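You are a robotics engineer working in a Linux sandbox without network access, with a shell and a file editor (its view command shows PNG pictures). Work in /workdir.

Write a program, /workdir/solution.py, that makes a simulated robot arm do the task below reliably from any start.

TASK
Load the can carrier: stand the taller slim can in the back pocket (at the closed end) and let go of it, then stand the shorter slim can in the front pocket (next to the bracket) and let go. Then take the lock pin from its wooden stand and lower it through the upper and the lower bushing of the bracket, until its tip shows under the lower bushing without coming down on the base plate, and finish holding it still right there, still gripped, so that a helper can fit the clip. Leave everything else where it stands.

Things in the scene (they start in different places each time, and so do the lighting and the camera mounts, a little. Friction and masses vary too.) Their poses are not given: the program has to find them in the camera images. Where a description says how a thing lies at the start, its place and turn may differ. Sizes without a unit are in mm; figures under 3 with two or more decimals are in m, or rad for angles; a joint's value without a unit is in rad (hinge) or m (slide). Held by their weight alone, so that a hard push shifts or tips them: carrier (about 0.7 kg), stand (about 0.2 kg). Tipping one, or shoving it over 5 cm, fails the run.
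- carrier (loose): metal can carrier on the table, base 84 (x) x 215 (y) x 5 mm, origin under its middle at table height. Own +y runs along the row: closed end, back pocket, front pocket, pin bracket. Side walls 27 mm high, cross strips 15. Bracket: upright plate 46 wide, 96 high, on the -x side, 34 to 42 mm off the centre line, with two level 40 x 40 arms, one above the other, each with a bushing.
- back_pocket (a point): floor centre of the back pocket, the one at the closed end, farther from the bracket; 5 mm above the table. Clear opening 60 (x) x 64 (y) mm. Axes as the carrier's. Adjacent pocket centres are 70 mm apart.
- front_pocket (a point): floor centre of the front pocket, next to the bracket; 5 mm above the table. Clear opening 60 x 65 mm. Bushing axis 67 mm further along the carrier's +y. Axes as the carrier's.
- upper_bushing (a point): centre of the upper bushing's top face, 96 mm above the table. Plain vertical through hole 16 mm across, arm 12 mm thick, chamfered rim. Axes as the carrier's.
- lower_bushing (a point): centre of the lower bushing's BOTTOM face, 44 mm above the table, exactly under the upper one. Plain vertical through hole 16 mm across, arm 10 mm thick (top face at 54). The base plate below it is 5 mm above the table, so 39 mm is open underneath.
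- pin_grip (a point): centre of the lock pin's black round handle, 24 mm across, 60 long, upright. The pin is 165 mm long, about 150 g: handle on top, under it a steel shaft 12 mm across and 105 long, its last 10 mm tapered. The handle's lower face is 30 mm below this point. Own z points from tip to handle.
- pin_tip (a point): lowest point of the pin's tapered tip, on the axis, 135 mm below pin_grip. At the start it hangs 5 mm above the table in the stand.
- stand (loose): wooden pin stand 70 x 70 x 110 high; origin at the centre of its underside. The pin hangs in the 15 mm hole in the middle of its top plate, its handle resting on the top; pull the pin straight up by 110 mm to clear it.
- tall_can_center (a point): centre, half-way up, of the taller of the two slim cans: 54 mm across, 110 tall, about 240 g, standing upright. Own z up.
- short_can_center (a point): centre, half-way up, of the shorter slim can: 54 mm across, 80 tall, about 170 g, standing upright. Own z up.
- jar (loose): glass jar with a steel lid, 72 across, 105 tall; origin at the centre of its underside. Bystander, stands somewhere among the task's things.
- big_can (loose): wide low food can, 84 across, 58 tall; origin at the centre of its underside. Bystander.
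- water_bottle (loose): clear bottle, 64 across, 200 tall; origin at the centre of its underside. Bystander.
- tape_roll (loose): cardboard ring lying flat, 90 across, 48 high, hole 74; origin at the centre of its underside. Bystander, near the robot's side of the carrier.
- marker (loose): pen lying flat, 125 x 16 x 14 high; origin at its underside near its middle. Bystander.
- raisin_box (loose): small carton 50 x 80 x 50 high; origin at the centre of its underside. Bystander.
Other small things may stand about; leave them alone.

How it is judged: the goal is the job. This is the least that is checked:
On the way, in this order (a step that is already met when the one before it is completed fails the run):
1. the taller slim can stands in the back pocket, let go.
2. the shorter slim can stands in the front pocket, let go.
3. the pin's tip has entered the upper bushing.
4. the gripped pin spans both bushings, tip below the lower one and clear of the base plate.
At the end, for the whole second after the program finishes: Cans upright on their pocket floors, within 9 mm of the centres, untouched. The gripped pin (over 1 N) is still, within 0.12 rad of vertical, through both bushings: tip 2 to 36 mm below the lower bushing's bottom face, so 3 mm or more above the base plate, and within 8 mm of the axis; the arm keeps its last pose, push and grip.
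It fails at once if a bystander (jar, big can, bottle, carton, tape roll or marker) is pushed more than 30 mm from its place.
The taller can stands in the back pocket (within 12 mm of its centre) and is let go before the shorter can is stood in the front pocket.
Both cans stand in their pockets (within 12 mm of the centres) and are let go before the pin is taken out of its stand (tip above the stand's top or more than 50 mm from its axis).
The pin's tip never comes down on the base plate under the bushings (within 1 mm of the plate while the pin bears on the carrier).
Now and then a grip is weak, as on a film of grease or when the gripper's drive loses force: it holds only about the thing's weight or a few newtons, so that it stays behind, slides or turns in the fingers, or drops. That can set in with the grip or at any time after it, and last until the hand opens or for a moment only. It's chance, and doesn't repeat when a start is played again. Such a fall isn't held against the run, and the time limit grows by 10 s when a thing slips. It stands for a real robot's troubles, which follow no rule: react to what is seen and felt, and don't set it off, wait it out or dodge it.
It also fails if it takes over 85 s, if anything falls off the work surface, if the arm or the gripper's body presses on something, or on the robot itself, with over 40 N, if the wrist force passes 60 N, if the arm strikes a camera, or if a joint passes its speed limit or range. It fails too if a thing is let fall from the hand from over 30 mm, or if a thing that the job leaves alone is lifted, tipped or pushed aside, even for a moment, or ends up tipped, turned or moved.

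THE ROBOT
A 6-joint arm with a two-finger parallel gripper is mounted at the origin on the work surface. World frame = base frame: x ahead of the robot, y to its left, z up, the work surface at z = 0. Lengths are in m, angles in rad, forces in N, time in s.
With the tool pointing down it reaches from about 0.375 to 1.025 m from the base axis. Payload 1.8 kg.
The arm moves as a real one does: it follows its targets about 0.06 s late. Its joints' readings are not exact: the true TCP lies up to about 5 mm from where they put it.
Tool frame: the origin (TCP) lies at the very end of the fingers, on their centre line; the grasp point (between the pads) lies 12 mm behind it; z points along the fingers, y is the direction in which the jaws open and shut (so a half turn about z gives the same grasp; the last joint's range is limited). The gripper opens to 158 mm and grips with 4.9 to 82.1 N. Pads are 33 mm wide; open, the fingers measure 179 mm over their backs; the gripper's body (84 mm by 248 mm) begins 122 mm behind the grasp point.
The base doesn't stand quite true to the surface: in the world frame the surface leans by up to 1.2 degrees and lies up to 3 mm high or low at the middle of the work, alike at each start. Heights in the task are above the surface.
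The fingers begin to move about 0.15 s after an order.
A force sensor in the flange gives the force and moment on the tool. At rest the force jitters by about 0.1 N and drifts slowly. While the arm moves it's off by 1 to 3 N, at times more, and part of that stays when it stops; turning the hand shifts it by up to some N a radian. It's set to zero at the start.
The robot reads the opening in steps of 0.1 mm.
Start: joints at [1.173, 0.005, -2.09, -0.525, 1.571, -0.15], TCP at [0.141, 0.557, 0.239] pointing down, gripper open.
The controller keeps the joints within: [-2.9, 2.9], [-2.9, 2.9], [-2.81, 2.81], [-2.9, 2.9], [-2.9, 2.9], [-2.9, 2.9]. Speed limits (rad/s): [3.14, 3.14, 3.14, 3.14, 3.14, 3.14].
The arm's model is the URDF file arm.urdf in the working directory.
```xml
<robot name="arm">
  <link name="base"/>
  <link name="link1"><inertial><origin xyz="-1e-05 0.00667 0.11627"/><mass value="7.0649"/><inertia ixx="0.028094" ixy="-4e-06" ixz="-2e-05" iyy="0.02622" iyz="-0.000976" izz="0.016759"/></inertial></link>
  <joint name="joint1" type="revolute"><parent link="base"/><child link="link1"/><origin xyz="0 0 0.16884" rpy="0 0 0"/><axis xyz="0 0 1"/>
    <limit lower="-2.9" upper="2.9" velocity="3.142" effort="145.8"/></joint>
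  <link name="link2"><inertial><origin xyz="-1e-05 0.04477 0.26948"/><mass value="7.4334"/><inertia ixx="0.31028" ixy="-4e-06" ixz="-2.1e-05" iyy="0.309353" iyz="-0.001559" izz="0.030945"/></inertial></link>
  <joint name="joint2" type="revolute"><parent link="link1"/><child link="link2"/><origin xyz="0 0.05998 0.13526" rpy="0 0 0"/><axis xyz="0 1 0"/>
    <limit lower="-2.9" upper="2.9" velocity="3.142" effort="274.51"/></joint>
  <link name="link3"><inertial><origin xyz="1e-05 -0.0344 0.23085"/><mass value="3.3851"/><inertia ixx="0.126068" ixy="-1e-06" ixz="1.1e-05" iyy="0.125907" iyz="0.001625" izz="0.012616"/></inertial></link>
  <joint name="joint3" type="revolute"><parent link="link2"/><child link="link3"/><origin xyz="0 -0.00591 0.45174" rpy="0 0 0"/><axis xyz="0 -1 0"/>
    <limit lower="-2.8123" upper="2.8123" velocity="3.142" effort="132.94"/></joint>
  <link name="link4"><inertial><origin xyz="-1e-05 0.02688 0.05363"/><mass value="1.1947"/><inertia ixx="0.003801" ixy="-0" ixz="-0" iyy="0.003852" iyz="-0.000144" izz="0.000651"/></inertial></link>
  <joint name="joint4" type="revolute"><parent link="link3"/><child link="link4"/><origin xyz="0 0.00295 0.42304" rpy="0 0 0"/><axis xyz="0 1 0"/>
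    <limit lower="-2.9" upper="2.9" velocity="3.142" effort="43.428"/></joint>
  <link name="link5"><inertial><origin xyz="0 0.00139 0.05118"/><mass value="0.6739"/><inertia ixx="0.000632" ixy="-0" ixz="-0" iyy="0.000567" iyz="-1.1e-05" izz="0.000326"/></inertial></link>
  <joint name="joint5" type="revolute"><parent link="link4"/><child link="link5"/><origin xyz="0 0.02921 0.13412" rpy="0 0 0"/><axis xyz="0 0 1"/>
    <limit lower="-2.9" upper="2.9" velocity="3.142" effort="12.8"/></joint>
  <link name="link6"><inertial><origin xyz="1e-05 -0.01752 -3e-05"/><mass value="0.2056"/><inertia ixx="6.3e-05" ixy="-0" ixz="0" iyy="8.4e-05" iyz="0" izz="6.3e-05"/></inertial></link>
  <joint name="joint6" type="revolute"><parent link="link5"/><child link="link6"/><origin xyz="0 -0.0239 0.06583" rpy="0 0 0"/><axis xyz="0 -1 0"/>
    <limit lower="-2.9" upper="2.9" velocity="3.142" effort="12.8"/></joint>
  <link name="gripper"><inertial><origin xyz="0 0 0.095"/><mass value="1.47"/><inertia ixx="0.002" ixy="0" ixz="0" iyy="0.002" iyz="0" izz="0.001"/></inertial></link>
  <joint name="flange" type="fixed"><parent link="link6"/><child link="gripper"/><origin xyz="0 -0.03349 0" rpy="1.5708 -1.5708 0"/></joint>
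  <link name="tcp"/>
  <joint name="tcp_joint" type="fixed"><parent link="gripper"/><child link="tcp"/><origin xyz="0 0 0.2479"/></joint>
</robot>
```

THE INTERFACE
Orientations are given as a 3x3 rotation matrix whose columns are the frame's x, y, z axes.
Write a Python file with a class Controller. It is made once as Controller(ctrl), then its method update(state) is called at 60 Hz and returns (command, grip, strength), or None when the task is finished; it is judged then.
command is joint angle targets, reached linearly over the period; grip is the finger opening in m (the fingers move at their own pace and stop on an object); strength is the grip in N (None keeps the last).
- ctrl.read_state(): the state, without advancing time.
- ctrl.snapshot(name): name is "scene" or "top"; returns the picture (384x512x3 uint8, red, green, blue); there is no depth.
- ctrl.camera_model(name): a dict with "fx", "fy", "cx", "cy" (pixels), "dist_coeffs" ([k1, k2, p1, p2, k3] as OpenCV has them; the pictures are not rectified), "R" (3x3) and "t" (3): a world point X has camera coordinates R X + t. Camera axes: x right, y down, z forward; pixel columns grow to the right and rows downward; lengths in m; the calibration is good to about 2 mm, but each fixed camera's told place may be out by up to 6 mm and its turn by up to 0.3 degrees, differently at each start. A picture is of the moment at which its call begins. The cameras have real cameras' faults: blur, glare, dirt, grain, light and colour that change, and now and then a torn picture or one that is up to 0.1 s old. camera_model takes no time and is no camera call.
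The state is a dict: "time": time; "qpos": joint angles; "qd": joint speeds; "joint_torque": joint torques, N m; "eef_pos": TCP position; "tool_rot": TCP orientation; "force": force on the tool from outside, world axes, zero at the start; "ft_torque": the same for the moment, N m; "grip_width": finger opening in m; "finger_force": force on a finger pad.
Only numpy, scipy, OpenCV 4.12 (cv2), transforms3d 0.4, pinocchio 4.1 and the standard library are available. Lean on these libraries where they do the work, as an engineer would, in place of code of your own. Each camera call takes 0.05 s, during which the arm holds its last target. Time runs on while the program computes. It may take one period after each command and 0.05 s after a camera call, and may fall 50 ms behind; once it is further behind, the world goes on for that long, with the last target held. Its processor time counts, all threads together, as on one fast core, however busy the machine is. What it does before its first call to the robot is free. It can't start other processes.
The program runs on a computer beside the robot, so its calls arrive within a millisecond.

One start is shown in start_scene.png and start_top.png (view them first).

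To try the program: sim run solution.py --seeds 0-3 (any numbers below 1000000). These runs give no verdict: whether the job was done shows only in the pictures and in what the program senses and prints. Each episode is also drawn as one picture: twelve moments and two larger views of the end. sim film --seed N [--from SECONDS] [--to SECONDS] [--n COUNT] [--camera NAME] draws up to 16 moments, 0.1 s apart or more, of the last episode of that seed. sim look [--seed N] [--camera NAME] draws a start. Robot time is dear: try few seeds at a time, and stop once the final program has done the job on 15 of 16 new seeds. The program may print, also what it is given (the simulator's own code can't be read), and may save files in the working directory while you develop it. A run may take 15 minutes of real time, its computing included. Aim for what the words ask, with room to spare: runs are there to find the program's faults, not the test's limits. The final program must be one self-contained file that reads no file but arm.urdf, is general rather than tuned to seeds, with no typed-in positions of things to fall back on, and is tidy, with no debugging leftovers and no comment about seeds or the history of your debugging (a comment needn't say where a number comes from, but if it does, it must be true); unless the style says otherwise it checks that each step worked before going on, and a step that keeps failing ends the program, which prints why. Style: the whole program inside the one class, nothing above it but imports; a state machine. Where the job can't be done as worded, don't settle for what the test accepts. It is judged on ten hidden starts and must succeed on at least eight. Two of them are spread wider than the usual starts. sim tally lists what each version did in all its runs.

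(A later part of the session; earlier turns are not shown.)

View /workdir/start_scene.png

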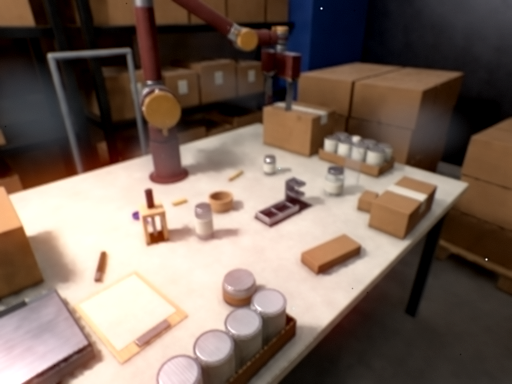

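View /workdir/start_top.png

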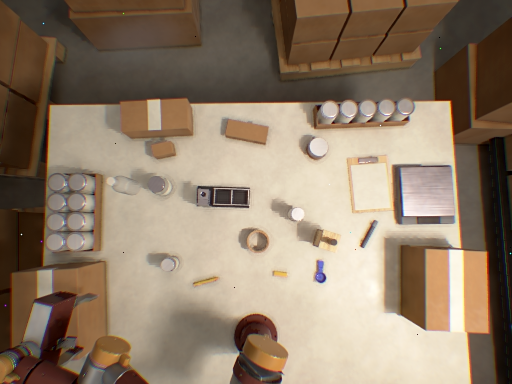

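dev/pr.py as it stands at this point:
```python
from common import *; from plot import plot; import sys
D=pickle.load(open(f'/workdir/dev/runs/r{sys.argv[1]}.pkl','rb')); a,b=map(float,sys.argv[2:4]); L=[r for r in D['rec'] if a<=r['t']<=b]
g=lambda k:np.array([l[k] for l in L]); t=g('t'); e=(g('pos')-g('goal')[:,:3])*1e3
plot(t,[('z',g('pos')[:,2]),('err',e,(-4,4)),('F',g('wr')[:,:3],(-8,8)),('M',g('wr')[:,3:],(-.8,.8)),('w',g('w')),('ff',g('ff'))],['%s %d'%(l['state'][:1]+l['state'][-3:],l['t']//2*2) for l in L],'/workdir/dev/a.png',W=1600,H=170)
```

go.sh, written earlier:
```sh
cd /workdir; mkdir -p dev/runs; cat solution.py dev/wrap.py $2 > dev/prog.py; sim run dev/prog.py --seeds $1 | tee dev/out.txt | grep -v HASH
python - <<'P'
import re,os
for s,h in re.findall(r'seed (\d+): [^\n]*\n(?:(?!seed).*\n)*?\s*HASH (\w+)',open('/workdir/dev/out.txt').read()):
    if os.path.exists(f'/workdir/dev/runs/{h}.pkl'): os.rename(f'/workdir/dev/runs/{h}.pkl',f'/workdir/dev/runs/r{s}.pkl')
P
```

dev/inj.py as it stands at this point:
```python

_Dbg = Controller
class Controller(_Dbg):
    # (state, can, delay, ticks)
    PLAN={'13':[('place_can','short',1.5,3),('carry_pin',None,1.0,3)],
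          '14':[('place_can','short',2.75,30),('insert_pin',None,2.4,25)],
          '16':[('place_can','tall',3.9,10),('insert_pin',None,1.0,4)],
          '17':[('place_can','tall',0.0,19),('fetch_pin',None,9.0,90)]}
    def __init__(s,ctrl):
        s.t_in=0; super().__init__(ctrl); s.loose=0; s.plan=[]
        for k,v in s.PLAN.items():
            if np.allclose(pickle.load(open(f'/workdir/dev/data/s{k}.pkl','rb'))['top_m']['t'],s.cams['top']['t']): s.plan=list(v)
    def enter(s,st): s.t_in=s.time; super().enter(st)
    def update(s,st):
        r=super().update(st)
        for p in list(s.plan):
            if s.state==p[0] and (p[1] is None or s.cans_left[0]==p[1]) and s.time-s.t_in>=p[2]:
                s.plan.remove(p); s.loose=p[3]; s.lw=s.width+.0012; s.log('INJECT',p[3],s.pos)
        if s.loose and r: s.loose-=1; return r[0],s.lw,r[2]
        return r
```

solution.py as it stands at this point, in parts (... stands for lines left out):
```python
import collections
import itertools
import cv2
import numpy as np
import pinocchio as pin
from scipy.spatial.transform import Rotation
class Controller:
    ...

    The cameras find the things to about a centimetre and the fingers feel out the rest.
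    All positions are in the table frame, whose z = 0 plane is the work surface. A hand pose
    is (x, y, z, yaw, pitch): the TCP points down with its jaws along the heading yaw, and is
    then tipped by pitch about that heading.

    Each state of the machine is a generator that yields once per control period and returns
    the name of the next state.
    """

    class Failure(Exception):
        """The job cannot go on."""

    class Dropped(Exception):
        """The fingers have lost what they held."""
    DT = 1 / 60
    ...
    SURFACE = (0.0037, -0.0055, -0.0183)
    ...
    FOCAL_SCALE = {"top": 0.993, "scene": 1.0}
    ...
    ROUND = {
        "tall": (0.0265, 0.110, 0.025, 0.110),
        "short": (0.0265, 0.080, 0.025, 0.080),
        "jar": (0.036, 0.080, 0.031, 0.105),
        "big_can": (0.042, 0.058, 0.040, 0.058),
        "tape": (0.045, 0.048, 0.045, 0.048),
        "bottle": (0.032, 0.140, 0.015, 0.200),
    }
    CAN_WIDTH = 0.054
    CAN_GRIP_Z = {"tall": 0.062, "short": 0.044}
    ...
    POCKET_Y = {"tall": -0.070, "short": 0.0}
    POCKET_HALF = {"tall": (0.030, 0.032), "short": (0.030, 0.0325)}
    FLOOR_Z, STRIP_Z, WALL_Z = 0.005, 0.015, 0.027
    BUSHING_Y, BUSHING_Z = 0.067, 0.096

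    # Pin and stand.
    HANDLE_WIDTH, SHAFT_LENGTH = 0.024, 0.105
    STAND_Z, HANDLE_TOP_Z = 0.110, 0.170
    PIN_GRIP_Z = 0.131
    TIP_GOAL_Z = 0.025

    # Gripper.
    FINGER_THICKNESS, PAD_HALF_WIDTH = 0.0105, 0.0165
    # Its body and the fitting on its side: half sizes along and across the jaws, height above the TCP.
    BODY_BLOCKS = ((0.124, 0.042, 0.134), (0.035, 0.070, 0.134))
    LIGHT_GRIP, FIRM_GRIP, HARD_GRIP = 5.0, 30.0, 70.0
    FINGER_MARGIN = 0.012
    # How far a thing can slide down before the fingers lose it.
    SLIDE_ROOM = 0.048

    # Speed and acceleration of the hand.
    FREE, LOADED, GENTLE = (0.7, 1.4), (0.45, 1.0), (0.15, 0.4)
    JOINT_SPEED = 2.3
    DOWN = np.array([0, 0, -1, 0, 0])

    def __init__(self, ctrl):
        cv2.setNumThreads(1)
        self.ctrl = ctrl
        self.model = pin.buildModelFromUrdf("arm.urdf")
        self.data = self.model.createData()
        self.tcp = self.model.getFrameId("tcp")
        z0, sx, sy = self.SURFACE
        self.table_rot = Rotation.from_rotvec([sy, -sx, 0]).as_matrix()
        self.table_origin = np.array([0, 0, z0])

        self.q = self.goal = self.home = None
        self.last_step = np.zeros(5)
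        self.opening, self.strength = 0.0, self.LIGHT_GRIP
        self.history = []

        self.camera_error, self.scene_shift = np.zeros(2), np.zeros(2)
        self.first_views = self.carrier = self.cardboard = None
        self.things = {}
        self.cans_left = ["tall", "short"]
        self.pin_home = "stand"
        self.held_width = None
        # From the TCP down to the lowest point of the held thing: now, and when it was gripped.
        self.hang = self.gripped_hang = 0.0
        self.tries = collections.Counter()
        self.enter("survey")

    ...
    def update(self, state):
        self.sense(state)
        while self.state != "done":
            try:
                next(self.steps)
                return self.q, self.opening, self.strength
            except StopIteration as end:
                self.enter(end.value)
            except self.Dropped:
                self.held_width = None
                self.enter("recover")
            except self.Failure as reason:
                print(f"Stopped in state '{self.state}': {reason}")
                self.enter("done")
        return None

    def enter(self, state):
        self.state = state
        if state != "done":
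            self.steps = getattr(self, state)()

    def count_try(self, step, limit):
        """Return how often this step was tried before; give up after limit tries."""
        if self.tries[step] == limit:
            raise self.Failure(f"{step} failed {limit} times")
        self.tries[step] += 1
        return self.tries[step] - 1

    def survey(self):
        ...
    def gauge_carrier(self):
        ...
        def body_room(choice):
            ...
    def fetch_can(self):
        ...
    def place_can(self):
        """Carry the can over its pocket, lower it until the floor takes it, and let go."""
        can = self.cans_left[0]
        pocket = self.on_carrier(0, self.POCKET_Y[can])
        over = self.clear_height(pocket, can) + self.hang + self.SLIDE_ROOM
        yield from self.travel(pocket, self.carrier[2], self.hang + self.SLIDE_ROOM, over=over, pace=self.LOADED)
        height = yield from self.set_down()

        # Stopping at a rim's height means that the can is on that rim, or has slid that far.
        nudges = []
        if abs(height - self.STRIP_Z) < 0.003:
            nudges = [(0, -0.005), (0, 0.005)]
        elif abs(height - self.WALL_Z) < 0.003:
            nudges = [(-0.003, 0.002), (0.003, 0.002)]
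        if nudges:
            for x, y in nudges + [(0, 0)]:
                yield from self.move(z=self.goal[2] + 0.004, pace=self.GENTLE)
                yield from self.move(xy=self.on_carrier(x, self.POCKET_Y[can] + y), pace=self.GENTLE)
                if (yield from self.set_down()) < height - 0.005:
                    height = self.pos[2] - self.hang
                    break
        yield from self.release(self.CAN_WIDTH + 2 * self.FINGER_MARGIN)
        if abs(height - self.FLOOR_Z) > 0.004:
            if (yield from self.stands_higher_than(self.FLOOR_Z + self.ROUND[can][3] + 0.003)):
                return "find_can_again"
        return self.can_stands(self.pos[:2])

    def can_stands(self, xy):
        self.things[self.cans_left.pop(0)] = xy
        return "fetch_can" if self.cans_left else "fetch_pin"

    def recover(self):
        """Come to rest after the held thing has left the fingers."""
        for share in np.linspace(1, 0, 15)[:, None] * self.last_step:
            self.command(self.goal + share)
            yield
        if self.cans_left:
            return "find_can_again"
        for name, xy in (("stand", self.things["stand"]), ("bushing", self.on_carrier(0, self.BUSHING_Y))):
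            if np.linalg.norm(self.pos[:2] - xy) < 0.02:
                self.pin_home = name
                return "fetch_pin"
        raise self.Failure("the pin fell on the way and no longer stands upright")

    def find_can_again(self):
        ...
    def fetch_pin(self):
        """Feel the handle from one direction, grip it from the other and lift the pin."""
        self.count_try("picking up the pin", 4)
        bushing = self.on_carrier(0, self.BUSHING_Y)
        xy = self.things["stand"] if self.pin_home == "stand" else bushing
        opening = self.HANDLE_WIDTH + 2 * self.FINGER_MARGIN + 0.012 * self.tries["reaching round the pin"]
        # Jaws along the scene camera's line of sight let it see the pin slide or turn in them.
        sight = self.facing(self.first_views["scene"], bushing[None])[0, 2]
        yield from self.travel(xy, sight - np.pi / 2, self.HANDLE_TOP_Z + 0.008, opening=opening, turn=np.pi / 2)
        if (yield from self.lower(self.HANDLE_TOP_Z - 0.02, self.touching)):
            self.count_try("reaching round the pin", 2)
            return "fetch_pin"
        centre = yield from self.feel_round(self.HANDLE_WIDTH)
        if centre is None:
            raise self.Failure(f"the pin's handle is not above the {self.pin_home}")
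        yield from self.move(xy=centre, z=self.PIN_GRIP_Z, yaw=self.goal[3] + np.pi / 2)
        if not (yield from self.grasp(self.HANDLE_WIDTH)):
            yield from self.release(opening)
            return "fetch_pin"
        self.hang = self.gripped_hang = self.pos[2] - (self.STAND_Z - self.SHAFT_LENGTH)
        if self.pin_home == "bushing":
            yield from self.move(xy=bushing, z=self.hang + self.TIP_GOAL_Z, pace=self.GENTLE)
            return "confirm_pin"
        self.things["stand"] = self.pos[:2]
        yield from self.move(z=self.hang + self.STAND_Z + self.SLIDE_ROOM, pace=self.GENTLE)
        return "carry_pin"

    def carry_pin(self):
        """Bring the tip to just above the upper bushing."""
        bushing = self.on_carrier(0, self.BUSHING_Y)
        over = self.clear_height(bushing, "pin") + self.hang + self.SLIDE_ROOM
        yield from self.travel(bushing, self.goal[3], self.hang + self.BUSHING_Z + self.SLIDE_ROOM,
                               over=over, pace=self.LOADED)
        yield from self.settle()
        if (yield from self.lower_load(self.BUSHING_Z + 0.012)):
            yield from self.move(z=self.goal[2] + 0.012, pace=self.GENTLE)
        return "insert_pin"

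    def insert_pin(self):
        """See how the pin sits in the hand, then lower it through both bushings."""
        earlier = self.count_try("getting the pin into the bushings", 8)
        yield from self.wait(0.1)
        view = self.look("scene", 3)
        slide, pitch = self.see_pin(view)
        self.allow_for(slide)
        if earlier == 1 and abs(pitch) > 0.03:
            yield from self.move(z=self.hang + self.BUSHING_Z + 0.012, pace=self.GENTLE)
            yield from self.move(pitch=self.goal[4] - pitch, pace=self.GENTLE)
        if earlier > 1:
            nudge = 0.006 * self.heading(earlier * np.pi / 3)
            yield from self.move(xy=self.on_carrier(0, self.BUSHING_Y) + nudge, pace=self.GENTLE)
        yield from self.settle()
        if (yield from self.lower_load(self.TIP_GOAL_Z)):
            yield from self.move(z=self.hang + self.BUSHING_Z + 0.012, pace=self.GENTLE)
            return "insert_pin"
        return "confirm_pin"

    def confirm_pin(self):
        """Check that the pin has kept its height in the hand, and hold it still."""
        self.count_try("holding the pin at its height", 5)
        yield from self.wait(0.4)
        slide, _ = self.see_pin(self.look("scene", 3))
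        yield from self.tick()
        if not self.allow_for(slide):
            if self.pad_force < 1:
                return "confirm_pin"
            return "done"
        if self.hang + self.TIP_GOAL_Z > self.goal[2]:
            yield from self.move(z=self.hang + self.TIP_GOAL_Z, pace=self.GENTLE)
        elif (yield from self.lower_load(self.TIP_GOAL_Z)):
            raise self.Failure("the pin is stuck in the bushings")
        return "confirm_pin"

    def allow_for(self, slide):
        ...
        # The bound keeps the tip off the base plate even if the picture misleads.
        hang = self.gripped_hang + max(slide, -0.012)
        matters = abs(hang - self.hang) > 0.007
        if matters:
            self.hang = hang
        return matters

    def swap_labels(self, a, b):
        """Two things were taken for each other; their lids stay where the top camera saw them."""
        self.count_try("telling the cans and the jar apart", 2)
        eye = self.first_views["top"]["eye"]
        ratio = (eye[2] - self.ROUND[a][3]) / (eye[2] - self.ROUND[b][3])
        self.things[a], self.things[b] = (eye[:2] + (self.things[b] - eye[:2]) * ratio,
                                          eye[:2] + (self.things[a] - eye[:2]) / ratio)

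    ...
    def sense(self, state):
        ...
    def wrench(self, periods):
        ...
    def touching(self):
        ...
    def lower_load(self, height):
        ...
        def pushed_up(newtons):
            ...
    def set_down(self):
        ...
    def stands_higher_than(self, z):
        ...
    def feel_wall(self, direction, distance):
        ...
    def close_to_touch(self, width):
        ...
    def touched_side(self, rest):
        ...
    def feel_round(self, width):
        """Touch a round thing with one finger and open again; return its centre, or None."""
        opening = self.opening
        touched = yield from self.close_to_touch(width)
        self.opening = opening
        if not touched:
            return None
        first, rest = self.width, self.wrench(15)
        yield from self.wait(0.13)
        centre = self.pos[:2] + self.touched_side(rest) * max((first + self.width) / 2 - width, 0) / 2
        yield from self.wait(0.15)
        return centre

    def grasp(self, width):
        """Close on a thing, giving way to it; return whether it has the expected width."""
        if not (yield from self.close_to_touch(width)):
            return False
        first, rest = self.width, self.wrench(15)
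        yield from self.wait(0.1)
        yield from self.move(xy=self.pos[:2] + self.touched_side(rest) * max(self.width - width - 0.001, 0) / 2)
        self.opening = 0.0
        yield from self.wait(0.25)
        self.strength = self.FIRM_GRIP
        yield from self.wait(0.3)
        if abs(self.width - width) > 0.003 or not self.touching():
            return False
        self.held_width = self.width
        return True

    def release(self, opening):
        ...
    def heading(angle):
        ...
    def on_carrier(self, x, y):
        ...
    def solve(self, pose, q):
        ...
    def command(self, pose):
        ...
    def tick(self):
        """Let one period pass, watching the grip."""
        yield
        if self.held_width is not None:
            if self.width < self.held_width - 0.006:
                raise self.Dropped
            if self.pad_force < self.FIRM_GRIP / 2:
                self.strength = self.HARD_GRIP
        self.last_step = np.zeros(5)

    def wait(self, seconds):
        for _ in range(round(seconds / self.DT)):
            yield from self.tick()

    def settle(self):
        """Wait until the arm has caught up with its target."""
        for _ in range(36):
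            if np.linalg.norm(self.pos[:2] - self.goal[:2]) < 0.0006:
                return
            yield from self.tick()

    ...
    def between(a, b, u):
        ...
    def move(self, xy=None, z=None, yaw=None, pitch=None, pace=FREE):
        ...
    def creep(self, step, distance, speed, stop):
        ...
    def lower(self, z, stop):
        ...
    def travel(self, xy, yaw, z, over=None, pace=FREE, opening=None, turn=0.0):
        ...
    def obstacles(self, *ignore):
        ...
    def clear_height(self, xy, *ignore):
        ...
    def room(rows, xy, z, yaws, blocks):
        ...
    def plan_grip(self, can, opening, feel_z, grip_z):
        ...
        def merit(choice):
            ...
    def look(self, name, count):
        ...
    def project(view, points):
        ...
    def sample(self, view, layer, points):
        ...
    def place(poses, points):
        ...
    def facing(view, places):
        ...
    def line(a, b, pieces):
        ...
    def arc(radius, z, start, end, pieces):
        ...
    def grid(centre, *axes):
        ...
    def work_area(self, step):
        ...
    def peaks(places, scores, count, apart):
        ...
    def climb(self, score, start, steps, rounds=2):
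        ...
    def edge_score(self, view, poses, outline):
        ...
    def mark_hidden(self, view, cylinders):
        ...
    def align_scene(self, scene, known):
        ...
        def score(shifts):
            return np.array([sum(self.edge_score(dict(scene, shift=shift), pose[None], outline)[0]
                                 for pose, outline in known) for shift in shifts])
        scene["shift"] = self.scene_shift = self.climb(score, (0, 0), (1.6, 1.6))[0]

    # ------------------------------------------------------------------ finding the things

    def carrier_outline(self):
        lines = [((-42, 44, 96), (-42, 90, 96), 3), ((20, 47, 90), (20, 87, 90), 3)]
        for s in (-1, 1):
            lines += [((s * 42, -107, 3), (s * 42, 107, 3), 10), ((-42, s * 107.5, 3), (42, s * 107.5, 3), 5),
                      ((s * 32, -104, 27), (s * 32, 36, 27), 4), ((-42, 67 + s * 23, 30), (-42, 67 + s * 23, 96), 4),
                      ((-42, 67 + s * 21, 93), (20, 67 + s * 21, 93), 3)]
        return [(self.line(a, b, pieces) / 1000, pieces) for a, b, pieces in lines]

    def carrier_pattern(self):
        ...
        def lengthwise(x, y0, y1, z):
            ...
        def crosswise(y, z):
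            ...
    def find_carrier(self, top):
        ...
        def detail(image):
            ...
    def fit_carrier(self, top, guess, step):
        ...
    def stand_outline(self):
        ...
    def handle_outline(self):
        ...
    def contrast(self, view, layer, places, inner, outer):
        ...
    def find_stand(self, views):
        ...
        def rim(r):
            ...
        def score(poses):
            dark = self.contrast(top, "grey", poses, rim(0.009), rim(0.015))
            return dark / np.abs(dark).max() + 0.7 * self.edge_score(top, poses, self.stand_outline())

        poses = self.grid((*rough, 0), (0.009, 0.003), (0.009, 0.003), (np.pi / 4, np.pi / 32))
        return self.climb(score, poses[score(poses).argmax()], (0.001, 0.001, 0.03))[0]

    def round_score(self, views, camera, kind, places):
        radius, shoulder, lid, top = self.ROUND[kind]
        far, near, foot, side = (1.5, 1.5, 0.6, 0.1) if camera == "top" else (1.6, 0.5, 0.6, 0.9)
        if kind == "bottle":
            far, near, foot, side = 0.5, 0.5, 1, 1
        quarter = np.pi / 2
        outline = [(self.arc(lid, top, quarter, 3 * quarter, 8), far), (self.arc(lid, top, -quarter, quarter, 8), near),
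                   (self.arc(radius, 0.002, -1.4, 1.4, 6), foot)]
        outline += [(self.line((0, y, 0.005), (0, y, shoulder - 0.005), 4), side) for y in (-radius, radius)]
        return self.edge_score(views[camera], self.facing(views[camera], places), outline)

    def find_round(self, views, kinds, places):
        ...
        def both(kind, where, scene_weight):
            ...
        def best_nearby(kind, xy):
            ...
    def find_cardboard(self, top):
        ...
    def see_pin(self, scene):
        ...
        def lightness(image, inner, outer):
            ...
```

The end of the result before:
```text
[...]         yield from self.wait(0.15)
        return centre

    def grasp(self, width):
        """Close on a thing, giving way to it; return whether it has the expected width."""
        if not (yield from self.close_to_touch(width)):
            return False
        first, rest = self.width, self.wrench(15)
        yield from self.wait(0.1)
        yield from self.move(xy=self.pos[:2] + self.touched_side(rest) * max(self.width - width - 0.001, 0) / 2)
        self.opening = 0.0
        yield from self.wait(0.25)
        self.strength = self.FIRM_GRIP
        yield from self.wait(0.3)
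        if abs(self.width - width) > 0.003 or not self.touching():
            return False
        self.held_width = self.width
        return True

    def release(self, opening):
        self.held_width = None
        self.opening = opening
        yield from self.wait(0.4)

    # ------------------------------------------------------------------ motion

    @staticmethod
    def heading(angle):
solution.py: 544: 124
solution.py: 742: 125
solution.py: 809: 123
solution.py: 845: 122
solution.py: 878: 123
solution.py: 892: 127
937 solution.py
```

```bash
cd /workdir; python - <<'E'
s=open('solution.py').read()
def between(a,b,new):
    global s
    i=s.index(a); j=s.index(b,i); s=s[:i]+new+s[j:]
def rep(a,b):
    global s
    assert s.count(a)==1,(a,s.count(a)); s=s.replace(a,b)
rep('''    the name of the next state.
''','''    the name of the next state:
        survey > gauge_carrier > (fetch_can > place_can) for each can
               > fetch_pin > carry_pin > insert_pin > finish_pin > done
    A lost grip leads through recover (and find_can_again) back to a fetch state.
''')
rep("    TIP_GOAL_Z = 0.025\n","    # Heights of the tip: above the bracket, inside the lower bushing, and midway below it.\n    TIP_HOVER_Z, TIP_ENTERED_Z, TIP_GOAL_Z = 0.108, 0.047, 0.025\n")
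s=s.replace("self.BUSHING_Z + 0.012","self.TIP_HOVER_Z")
rep('''                print(f"Stopped in state '{self.state}': {reason}")''','''                self.tell(f"stopped, {reason}")''')
rep('''    def count_try(''','''    def tell(self, news):
        print(f"{self.time:.1f} s, {self.state}: {news}")

    def count_try(''')
rep("        self.history = []\n","        self.time = self.pos = self.width = self.pad_force = None\n        self.history = []\n")
rep('''        if abs(height - self.FLOOR_Z) > 0.004:
''','''        if abs(height - self.FLOOR_Z) > 0.004:
            self.tell(f"the {can} can was borne {(height - self.FLOOR_Z) * 1000:.0f} mm higher than expected")
''')
rep('''        for share in np.linspace''','''        self.tell("the fingers have lost their hold")
        for share in np.linspace''')
rep('''            if self.pad_force < self.FIRM_GRIP / 2:
''','''            if self.pad_force < self.FIRM_GRIP / 2 and self.strength < self.HARD_GRIP:
                self.tell("the grip has weakened, gripping harder")
''')
rep('''        view = self.look("scene", 3)
        slide, pitch = self.see_pin(view)
''','''        slide, pitch = self.see_pin(self.look("scene", 3))
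''')
rep('"""See how the pin sits in the hand, then lower it through both bushings."""','"""See how the pin sits in the hand, then lower its tip into the lower bushing."""')
rep('''        if earlier == 1 and''','''        # Once blocked, straighten the pin; blocked again, search round the hole.
        if earlier == 1 and''')
between("        if (yield from self.lower_load(self.TIP_GOAL_Z)):\n            yield from self.move(z=self.hang + self.TIP_HOVER_Z","    def swap_labels",'''        if (yield from self.lower_load(self.TIP_ENTERED_Z)):
            self.tell("the pin is blocked")
            yield from self.move(z=self.hang + self.TIP_HOVER_Z, pace=self.GENTLE)
            return "insert_pin"
        return "finish_pin"

    def finish_pin(self):
        """Bring the tip to its height, until it is seen to be there, and hold it still."""
        self.count_try("holding the pin at its height", 6)
        yield from self.wait(0.3)
        self.allow_for(self.see_pin(self.look("scene", 3))[0])
        yield from self.tick()
        excess = self.goal[2] - self.hang - self.TIP_GOAL_Z
        if excess < -0.002:
            yield from self.move(z=self.hang + self.TIP_GOAL_Z, pace=self.GENTLE)
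        elif excess > 0.002:
            if (yield from self.lower_load(self.TIP_GOAL_Z)):
                raise self.Failure("the pin is stuck in the bushings")
        elif self.pad_force > 1:
            self.tell("the pin is held through both bushings, ready for the clip")
            return "done"
        return "finish_pin"

    def allow_for(self, slide):
        """Take note of a seen slide of the pin, if it is more than the camera's own error."""
        # The bound keeps the tip off the base plate even if the picture misleads.
        hang = self.gripped_hang + max(slide, -0.012)
        if abs(hang - self.hang) > 0.007:
            self.tell(f"the pin has slid {slide * 1000:.0f} mm in the fingers")
            self.hang = hang

''')
rep('return "confirm_pin"','return "finish_pin"')
rep("        first, rest = self.width, self.wrench(15)\n        yield from self.wait(0.1)\n","        rest = self.wrench(15)\n        yield from self.wait(0.1)\n")
rep('''    def can_stands(self, xy):
''','''    def can_stands(self, xy):
        """Tick off the current can; return the state that follows."""
''')
open('solution.py','w').write(s)
E
awk 'length>120{print FNR": "$0}' solution.py
```

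```text
557:                       1.875 * turn / self.JOINT_SPEED, np.sqrt(5.8 * turn / 15), min(0.5, 0.1 + 100 * distance + 10 * turn))
755:         hidden = cv2.remap(view["range"], pixels, None, cv2.INTER_NEAREST, borderMode=cv2.BORDER_REPLICATE) < distance - 0.03
822:         return max((self.fit_carrier(top, guess[1:], 0.0018) for guess in sorted(guesses)[-8:]), key=lambda fit: fit[1])[0]
858:             return np.r_[arc(r, 0.17, 1.3, 5, 5), axis[::2] + r * side, axis[::2] - r * side, arc(r, 0.112, -1.3, 1.3, 3)]
891:             return self.round_score(views, "top", kind, xy[None])[0] + self.round_score(views, "scene", kind, nearby).max()
905:             solid = [(*xy, self.ROUND[kind][0] + 0.002, self.ROUND[kind][3]) for kind, xy in found.items() if kind != "bottle"]
```

```bash
cd /workdir; python - <<'E'
s=open('solution.py').read()
def rep(a,b):
    global s
    assert s.count(a)==1,(a,s.count(a)); s=s.replace(a,b)
rep(" np.sqrt(5.8 * turn / 15), min(0.5, 0.1 + 100 * distance + 10 * turn))"," np.sqrt(5.8 * turn / self.JOINT_ACCELERATION),\n                      min(0.5, 0.1 + 100 * distance + 10 * turn))  # brisker moves make the arm ring")
rep("JOINT_SPEED = 2.3","JOINT_SPEED, JOINT_ACCELERATION = 2.3, 15.0")
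rep("# Speed and acceleration of the hand.","# Speed and acceleration of the hand, and of the joints.")
rep('''        hidden = cv2.remap(view["range"], pixels, None, cv2.INTER_NEAREST, borderMode=cv2.BORDER_REPLICATE) < distance - 0.03
        return np.where(hidden, 0.4, match)''','''        nearest = cv2.remap(view["range"], pixels, None, cv2.INTER_NEAREST, borderMode=cv2.BORDER_REPLICATE)
        # Hidden parts of the outline count as a middling match.
        return np.where(nearest < distance - 0.03, 0.4, match)''')
rep("        return max((self.fit_carrier(top, guess[1:], 0.0018) for guess in sorted(guesses)[-8:]), key=lambda fit: fit[1])[0]","        fits = [self.fit_carrier(top, guess[1:], 0.0018) for guess in sorted(guesses)[-8:]]\n        return max(fits, key=lambda fit: fit[1])[0]")
rep("arc(r, 0.17, 1.3, 5, 5), axis[::2] + r * side, axis[::2] - r * side, arc(r, 0.112, -1.3, 1.3, 3)]","arc(r, 0.17, 1.3, 5, 5), arc(r, 0.112, -1.3, 1.3, 3),\n                         axis[::2] + r * side, axis[::2] - r * side]")
rep('''return self.round_score(views, "top", kind, xy[None])[0] + self.round_score(views, "scene", kind, nearby).max()''','''return (self.round_score(views, "top", kind, xy[None])[0]
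                    + self.round_score(views, "scene", kind, nearby).max())''')
rep('''self.ROUND[kind][3]) for kind, xy in found''','''self.ROUND[kind][3])\n                     for kind, xy in found''')
rep('''    def carrier_outline(self):
''','''    def carrier_outline(self):
        """The carrier's main edges; its sizes are written in mm."""
''')
rep('''    def round_score(self, views, camera, kind, places):
''','''    def round_score(self, views, camera, kind, places):
        """How well the lid, foot and sides of a round thing fit one camera's picture at each place."""
''')
open('solution.py','w').write(s)
s=open('dev/wrap.py').read()
s+='''    def feel_round(s,w):
        g=s.goal[:2].copy(); r=yield from super().feel_round(w); s.log('felt',None if r is None else r-g); return r
    def touched_side(s,rest):
        r=super().touched_side(rest); s.log('touch width',s.width); return r
    def see_pin(s,v):
        r=super().see_pin(v); s.log('pin seen',*r); return r
    def set_down(s):
        r=yield from super().set_down(); s.log('down',r); return r
'''
open('dev/wrap.py','w').write(s)
E
bash dev/go.sh 24,34,43,14 2>&1 | grep -v -e '->'
```

```text
seed 24: stopped at 0.00 s: the program stopped with an error, or used up its computing time (0.0 s)
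  peaks (forces smoothed over 0.04 s; joint_speed as a share of its limit): {'wrist_N': 0.0, 'joint_speed': 0.0}
  printed:
    Traceback (most recent call last):
      File "/workdir/dev/prog.py", line 969, in __init__
        s.time=0; super().__init__(Spy())
                  ~~~~~~~~~~~~~~~~^^^^^^^
      File "/workdir/dev/prog.py", line 101, in __init__
        self.enter("survey")
        ~~~~~~~~~~^^^^^^^^^^
      File "/workdir/dev/prog.py", line 976, in enter
      File "/workdir/dev/prog.py", line 974, in log
        print('%.1f'%s.time,*map(f,a))
              ~~~~~~^~~~~~~
    TypeError: must be real number, not NoneType
seed 34: stopped at 0.00 s: the program stopped with an error, or used up its computing time (0.0 s)
  peaks (forces smoothed over 0.04 s; joint_speed as a share of its limit): {'wrist_N': 0.0, 'joint_speed': 0.0}
  printed:
    Traceback (most recent call last):
      File "/workdir/dev/prog.py", line 969, in __init__
        s.time=0; super().__init__(Spy())
                  ~~~~~~~~~~~~~~~~^^^^^^^
      File "/workdir/dev/prog.py", line 101, in __init__
        self.enter("survey")
        ~~~~~~~~~~^^^^^^^^^^
      File "/workdir/dev/prog.py", line 976, in enter
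      File "/workdir/dev/prog.py", line 974, in log
        print('%.1f'%s.time,*map(f,a))
              ~~~~~~^~~~~~~
    TypeError: must be real number, not NoneType
seed 43: stopped at 0.00 s: the program stopped with an error, or used up its computing time (0.0 s)
  peaks (forces smoothed over 0.04 s; joint_speed as a share of its limit): {'wrist_N': 0.0, 'joint_speed': 0.0}
  printed:
    Traceback (most recent call last):
      File "/workdir/dev/prog.py", line 969, in __init__
        s.time=0; super().__init__(Spy())
                  ~~~~~~~~~~~~~~~~^^^^^^^
      File "/workdir/dev/prog.py", line 101, in __init__
        self.enter("survey")
        ~~~~~~~~~~^^^^^^^^^^
      File "/workdir/dev/prog.py", line 976, in enter
      File "/workdir/dev/prog.py", line 974, in log
        print('%.1f'%s.time,*map(f,a))
              ~~~~~~^~~~~~~
    TypeError: must be real number, not NoneType
seed 14: stopped at 0.00 s: the program stopped with an error, or used up its computing time (0.0 s)
  peaks (forces smoothed over 0.04 s; joint_speed as a share of its limit): {'wrist_N': 0.0, 'joint_speed': 0.0}
  printed:
    Traceback (most recent call last):
      File "/workdir/dev/prog.py", line 969, in __init__
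        s.time=0; super().__init__(Spy())
                  ~~~~~~~~~~~~~~~~^^^^^^^
      File "/workdir/dev/prog.py", line 101, in __init__
        self.enter("survey")
        ~~~~~~~~~~^^^^^^^^^^
      File "/workdir/dev/prog.py", line 976, in enter
      File "/workdir/dev/prog.py", line 974, in log
        print('%.1f'%s.time,*map(f,a))
              ~~~~~~^~~~~~~
    TypeError: must be real number, not NoneType
4 run
```

```bash
cd /workdir; sed -i "s/'%.1f'%s.time/'%.1f'%(s.time or 0)/" dev/wrap.py; python - <<'E'
s=open('/workdir/dev/inj.py').read()
i=s.index("    PLAN="); j=s.index("    def __init__")
s=s[:i]+"    PLAN={'43':[('insert_pin',None,1.0,7)],'24':[('carry_pin',None,3.0,7)],'34':[('x',None,0,0)]}\n"+s[j:]
s+='''    def room(s,rows,xy,z,yaws,blocks):
        if s.state=='gauge_carrier' and s.plan and s.plan[0][0]=='x' and abs(yaws[0]-s.carrier[2])<.1: return [0.]
        return super().room(rows,xy,z,yaws,blocks)
'''
open('/workdir/dev/inj.py','w').write(s)
E
bash dev/go.sh 24,34,43 dev/inj.py 2>&1 | grep -v -e '->' -e WEAK
```

```text
seed 24: ran (72.77 s, 1.15 s of it while the program computed)
  peaks (forces smoothed over 0.04 s; joint_speed as a share of its limit): {'wrist_N': 6.08, 'joint_speed': 0.73}
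  printed:
    14.3 touch width 0.053
    14.5 felt [0.0001, 0.0]
    18.2 touch width 0.0543
    23.5 down 0.0047
    28.0 touch width 0.0572
    28.1 felt [0.0023, 0.0]
    31.2 touch width 0.0594
    37.9 down 0.0049
    43.5 touch width 0.0239
    43.6 felt [-0.0, -0.0001]
    46.1 touch width 0.0262
    51.8 INJECT 7 [0.4841, 0.1097, 0.2442]
    51.9 s, carry_pin: the grip has weakened, gripping harder
    52.1 s, recover: the fingers have lost their hold
    56.7 touch width 0.0239
    56.8 felt [-0.0, -0.0001]
    59.1 touch width 0.0295
    60.1 s, fetch_pin: the grip has weakened, gripping harder
    60.9 pin seen 0.0205 0.1194
    60.9 s, finish_pin: the pin has slid 21 mm in the fingers
    61.5 s, recover: the fingers have lost their hold
    66.9 touch width 0.0239
    67.0 felt [0.0001, 0.0002]
    69.7 touch width 0.0239
    71.2 pin seen 0.002 0.1974
    71.4 s, finish_pin: the pin is held through both bushings, ready for the clip
seed 34: ran (59.27 s, 1.18 s of it while the program computed)
  peaks (forces smoothed over 0.04 s; joint_speed as a share of its limit): {'wrist_N': 9.13, 'joint_speed': 0.73}
  printed:
    15.0 touch width 0.0536
    15.2 felt [-0.0006, 0.0]
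    18.9 touch width 0.054
    25.0 down 0.0046
    29.8 touch width 0.0547
    29.9 felt [-0.0011, 0.0]
    33.2 touch width 0.0558
    39.2 down 0.0046
    44.3 touch width 0.0239
    44.5 felt [-0.0004, 0.0001]
    47.3 touch width 0.0239
    53.2 pin seen 0.0 0.0
    56.1 pin seen 0.0 -0.005
    57.8 pin seen 0.001 -0.02
    57.9 s, finish_pin: the pin is held through both bushings, ready for the clip
seed 43: ran (68.67 s, 1.13 s of it while the program computed)
  peaks (forces smoothed over 0.04 s; joint_speed as a share of its limit): {'wrist_N': 10.08, 'joint_speed': 0.73}
  printed:
    14.7 touch width 0.0539
    14.8 felt [0.0007, 0.0001]
    18.7 touch width 0.0534
    24.9 down 0.0044
    30.0 touch width 0.0583
    30.1 felt [0.0003, -0.0028]
    33.6 touch width 0.0539
    40.7 down 0.0005
    41.1 s, place_can: the short can was borne -4 mm higher than expected
    48.0 touch width 0.0239
    48.1 felt [-0.0001, -0.0001]
    50.8 touch width 0.0239
    57.2 pin seen -0.001 0.0
    58.1 INJECT 7 [0.6212, 0.0547, 0.2226]
    58.3 s, insert_pin: the grip has weakened, gripping harder
    58.4 s, recover: the fingers have lost their hold
    62.8 touch width 0.0262
    62.9 felt [-0.0014, -0.0013]
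    65.4 touch width 0.0298
    67.2 pin seen -0.0002 -0.0649
    67.3 s, finish_pin: the pin is held through both bushings, ready for the clip
seed 24 drawn, picture: /workdir/pics/film_82_24.png
seed 34 drawn, picture: /workdir/pics/film_82_34.png
seed 43 drawn, picture: /workdir/pics/film_82_43.png
3 run
```

```bash
cd /workdir/dev; python pr.py 43 33 43.5; cp a.png b.png; python pr.py 24 58.5 62.5; python -c "
import cv2,numpy as np
cv2.imwrite('a.png',np.hstack([cv2.resize(cv2.imread(f),(950,800),interpolation=cv2.INTER_AREA) for f in ('b.png','a.png')]))
T=[cv2.resize(cv2.imread(f'../pics/film_82_{s}.png')[780:1020,800:1000],None,fx=2.3,fy=2.3,interpolation=cv2.INTER_CUBIC) for s in (24,34,43)]
cv2.imwrite('b.png',np.hstack(T))"
```

View /workdir/dev/a.png

View /workdir/dev/b.png

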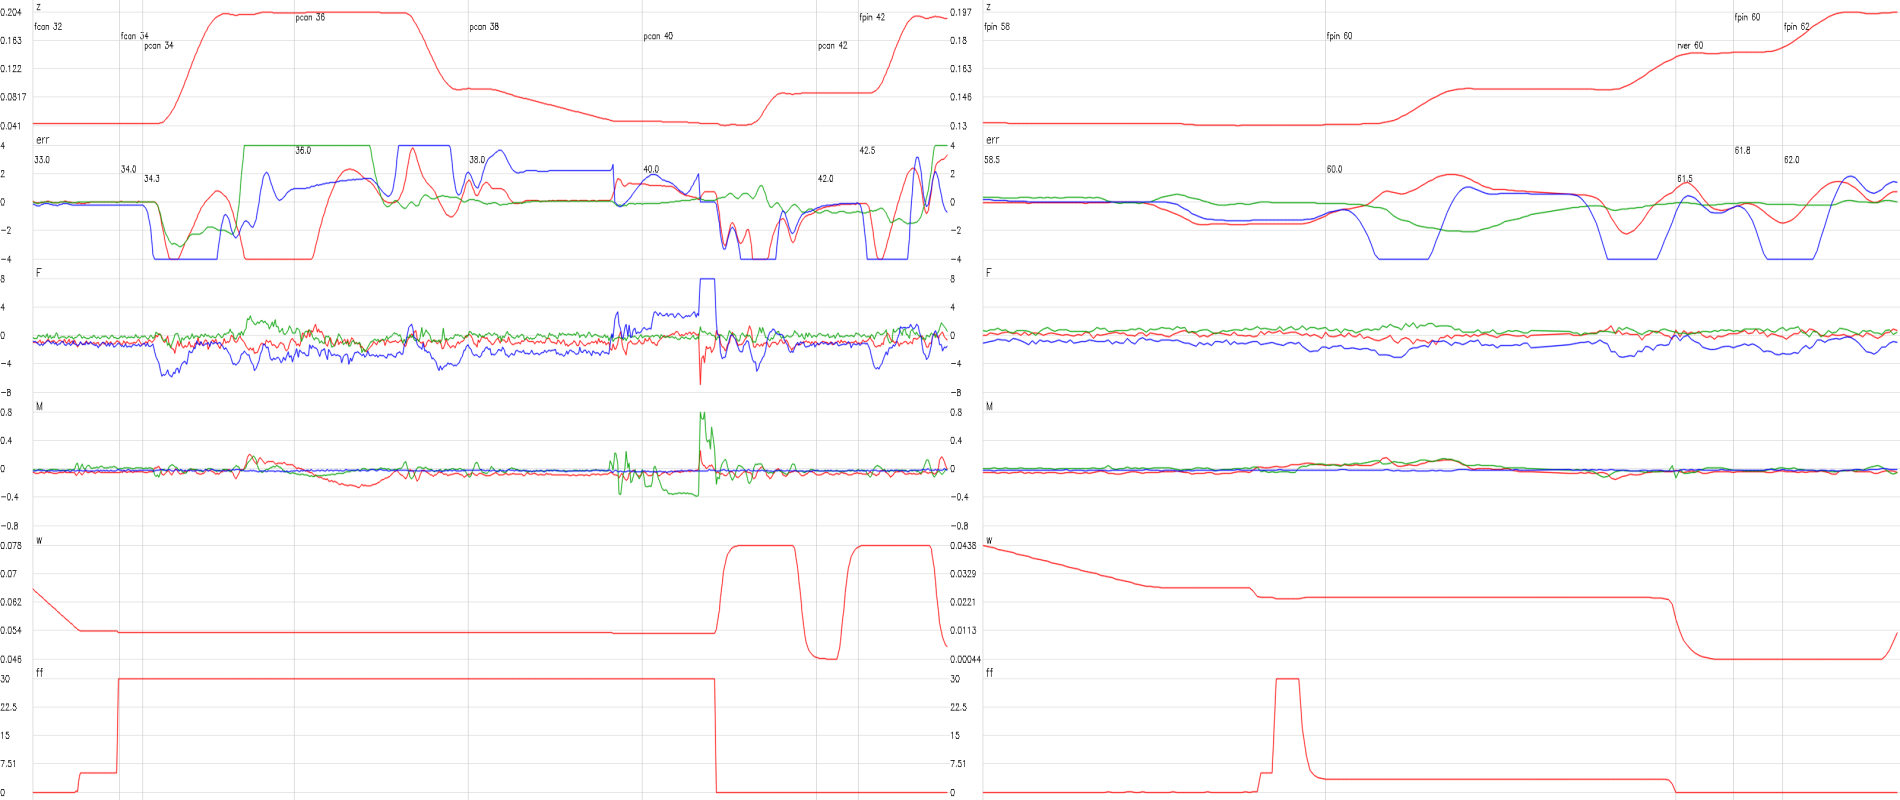

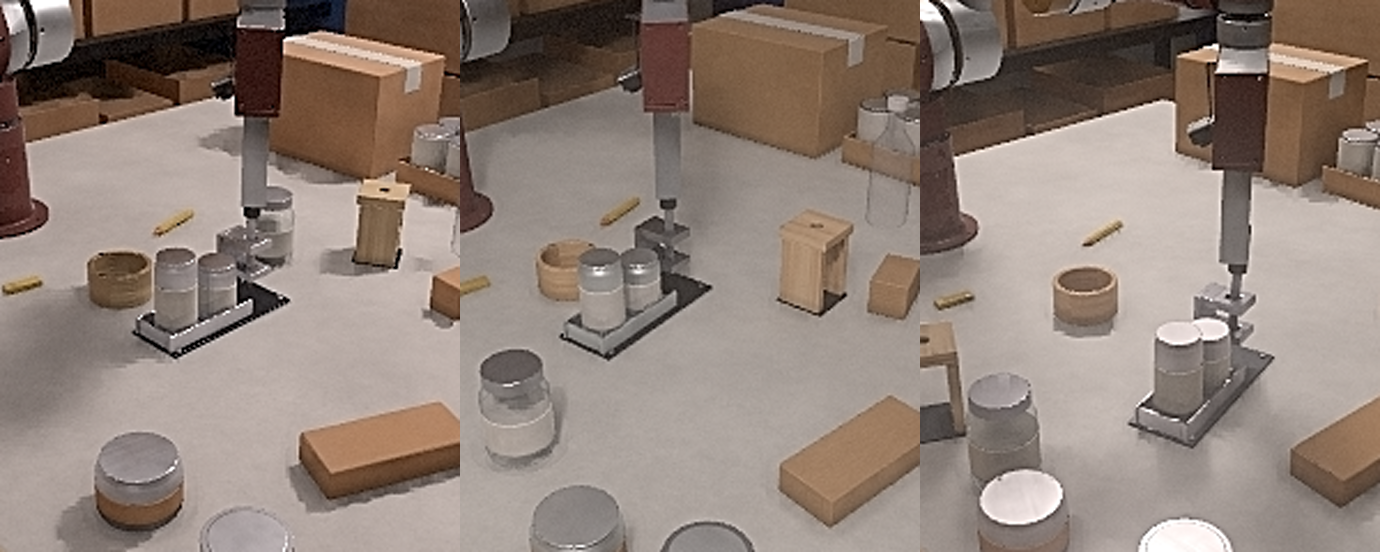

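```bash
cd /workdir; python - <<'E'
s=open('solution.py').read()
def between(a,b,new):
    global s
    i=s.index(a); j=s.index(b,i); s=s[:i]+new+s[j:]
def rep(a,b):
    global s
    assert s.count(a)==1,(a,s.count(a)); s=s.replace(a,b)
rep("LIGHT_GRIP, FIRM_GRIP, HARD_GRIP = 5.0, 30.0, 70.0","LIGHT_GRIP, FIRM_GRIP = 5.0, 30.0")
between("        if self.held_width is not None:\n","        self.last_step = np.zeros(5)\n\n    def wait",'''        if self.held_width is not None and self.width < self.held_width - 0.006:
            raise self.Dropped
''')
rep("> fetch_pin > carry_pin","> fetch_pin > lift_pin > carry_pin")
rep("    A lost grip leads through recover (and find_can_again) back to a fetch state.\n","    A grip that weakens during a lift is renewed in regrip; a lost one leads through recover\n    (and find_can_again) back to a fetch state.\n")
rep('''+ self.hang + self.SLIDE_ROOM
        yield from self.travel(pocket,''','''+ self.hang + self.SLIDE_ROOM
        if not (yield from self.lift(over, self.LOADED)):
            return "regrip"
        yield from self.travel(pocket,''')
rep('''f"the {can} can was borne {(height - self.FLOOR_Z) * 1000:.0f} mm higher than expected"''','''f"the hand stopped {(height - self.FLOOR_Z) * 1000:+.0f} mm from its expected height"''')
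between("    def recover(self):","        if self.cans_left:\n            return \"find",'''    def regrip(self):
        """Put the thing back where it was lifted from and take a fresh grip on it."""
        self.tell("the grip has weakened")
        self.count_try("renewing the grip", 4)
        width, spot = self.held_width, self.grip_spot
        carry_on = "place_can" if self.cans_left else "lift_pin"
        yield from self.lower_load(spot[2] - self.hang)
        if self.pos[2] > spot[2] + self.SLIDE_ROOM:
            return carry_on
        yield from self.release(width + self.FINGER_MARGIN)
        yield from self.move(z=spot[2], pace=self.GENTLE)
        if (yield from self.grasp(width)):
            return carry_on
        yield from self.release(width + 2 * self.FINGER_MARGIN)
        return "recover"

    def recover(self):
        """Come to rest after the held thing has left the fingers, and decide where to seek it."""
        self.tell("the fingers have lost their hold")
        yield from self.brake()
''')
rep('''grip it from the other and lift the pin."""''','''then grip it from the other."""''')
between('''        if self.pin_home == "bushing":
            yield from self.move(xy=bushing''','''    def carry_pin''','''        return "lift_pin"

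    def lift_pin(self):
        """Draw the pin out of its stand, or off the base plate if it fell into the bushings."""
        in_stand = self.pin_home == "stand"
        height = self.STAND_Z + self.SLIDE_ROOM if in_stand else self.TIP_GOAL_Z
        if in_stand:
            self.things["stand"] = self.grip_spot[:2]
        if not (yield from self.lift(self.hang + height, self.GENTLE)):
            return "regrip"
        if in_stand:
            return "carry_pin"
        yield from self.move(xy=self.on_carrier(0, self.BUSHING_Y), pace=self.GENTLE)
        return "finish_pin"

''')
rep("        self.held_width = self.width\n        return True\n",'''        self.held_width, self.grip_spot = self.width, self.pos
        return True

    def lift(self, z, pace):
        """Raise the held thing; return False, coming to rest, if the pad force fades on the way."""
        for _ in self.move(z=z, pace=pace):
            yield
            if self.pad_force < self.FIRM_GRIP / 2:
                yield from self.brake()
                return False
        return True
''')
rep("        self.held_width = None\n        # From","        self.held_width = self.grip_spot = None\n        # From")
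rep("    def settle(self):",'''    def brake(self):
        for step in np.linspace(1, 0, 15)[:, None] * self.last_step:
            self.command(self.goal + step)
            yield from self.tick()

    def settle(self):''')
open('solution.py','w').write(s)
E
cat > dev/inj.py <<'E'

_Dbg = Controller
class Controller(_Dbg):
    """Pretend drive loss (5 N until the hand opens) during the first lift of the tall can and of the pin."""
    def __init__(s,ctrl):
        s.t_in=0; super().__init__(ctrl); s.plan={'place_can':.3,'lift_pin':.6}; s.weak=False
    def enter(s,st): s.t_in=s.time; super().enter(st)
    def update(s,st):
        r=super().update(st)
        if s.state in s.plan and s.time-s.t_in>s.plan[s.state]: del s.plan[s.state]; s.weak=True; s.log('INJECT')
        if s.held_width is None: s.weak=False
        return (r[0],r[1],4.9) if s.weak else r
E
bash dev/go.sh 27 dev/inj.py 2>&1 | grep -v -e touch
```

```text
seed 27: ran (70.93 s, 1.24 s of it while the program computed)
  peaks (forces smoothed over 0.04 s; joint_speed as a share of its limit): {'wrist_N': 6.05, 'joint_speed': 0.73}
  printed:
    0.0 -> survey
    1.8 -> gauge_carrier
    9.8 -> fetch_can
    14.8 felt [-0.0029, -0.0001]
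    19.5 -> place_can
    19.8 INJECT
    19.8 WEAK True 4.7827 [0.5518, 0.297, 0.0804]
    20.1 -> regrip
    20.1 s, regrip: the grip has weakened
    23.0 WEAK False 4.897 [0.5567, 0.2996, 0.0616]
    25.5 -> place_can
    30.7 down 0.0047
    31.1 -> fetch_can
    36.0 felt [-0.0002, -0.0003]
    39.6 -> place_can
    44.5 down 0.0048
    44.9 -> fetch_pin
    50.9 felt [-0.0003, 0.0001]
    54.8 -> lift_pin
    55.4 INJECT
    55.4 WEAK True 5.0724 [0.6962, 0.1554, 0.1525]
    55.7 -> regrip
    55.7 s, regrip: the grip has weakened
    57.8 WEAK False 4.9023 [0.6984, 0.1561, 0.131]
    59.7 -> lift_pin
    61.6 -> carry_pin
    64.8 -> insert_pin
    64.9 pin seen -0.0 -0.005
    67.5 -> finish_pin
    67.8 pin seen -0.0 -0.045
    69.1 -> finish_pin
    69.4 pin seen -0.0 -0.1926
    69.6 s, finish_pin: the pin is held through both bushings, ready for the clip
    69.6 -> done
seed 27 drawn, picture: /workdir/pics/film_83_27.png
1 run
```

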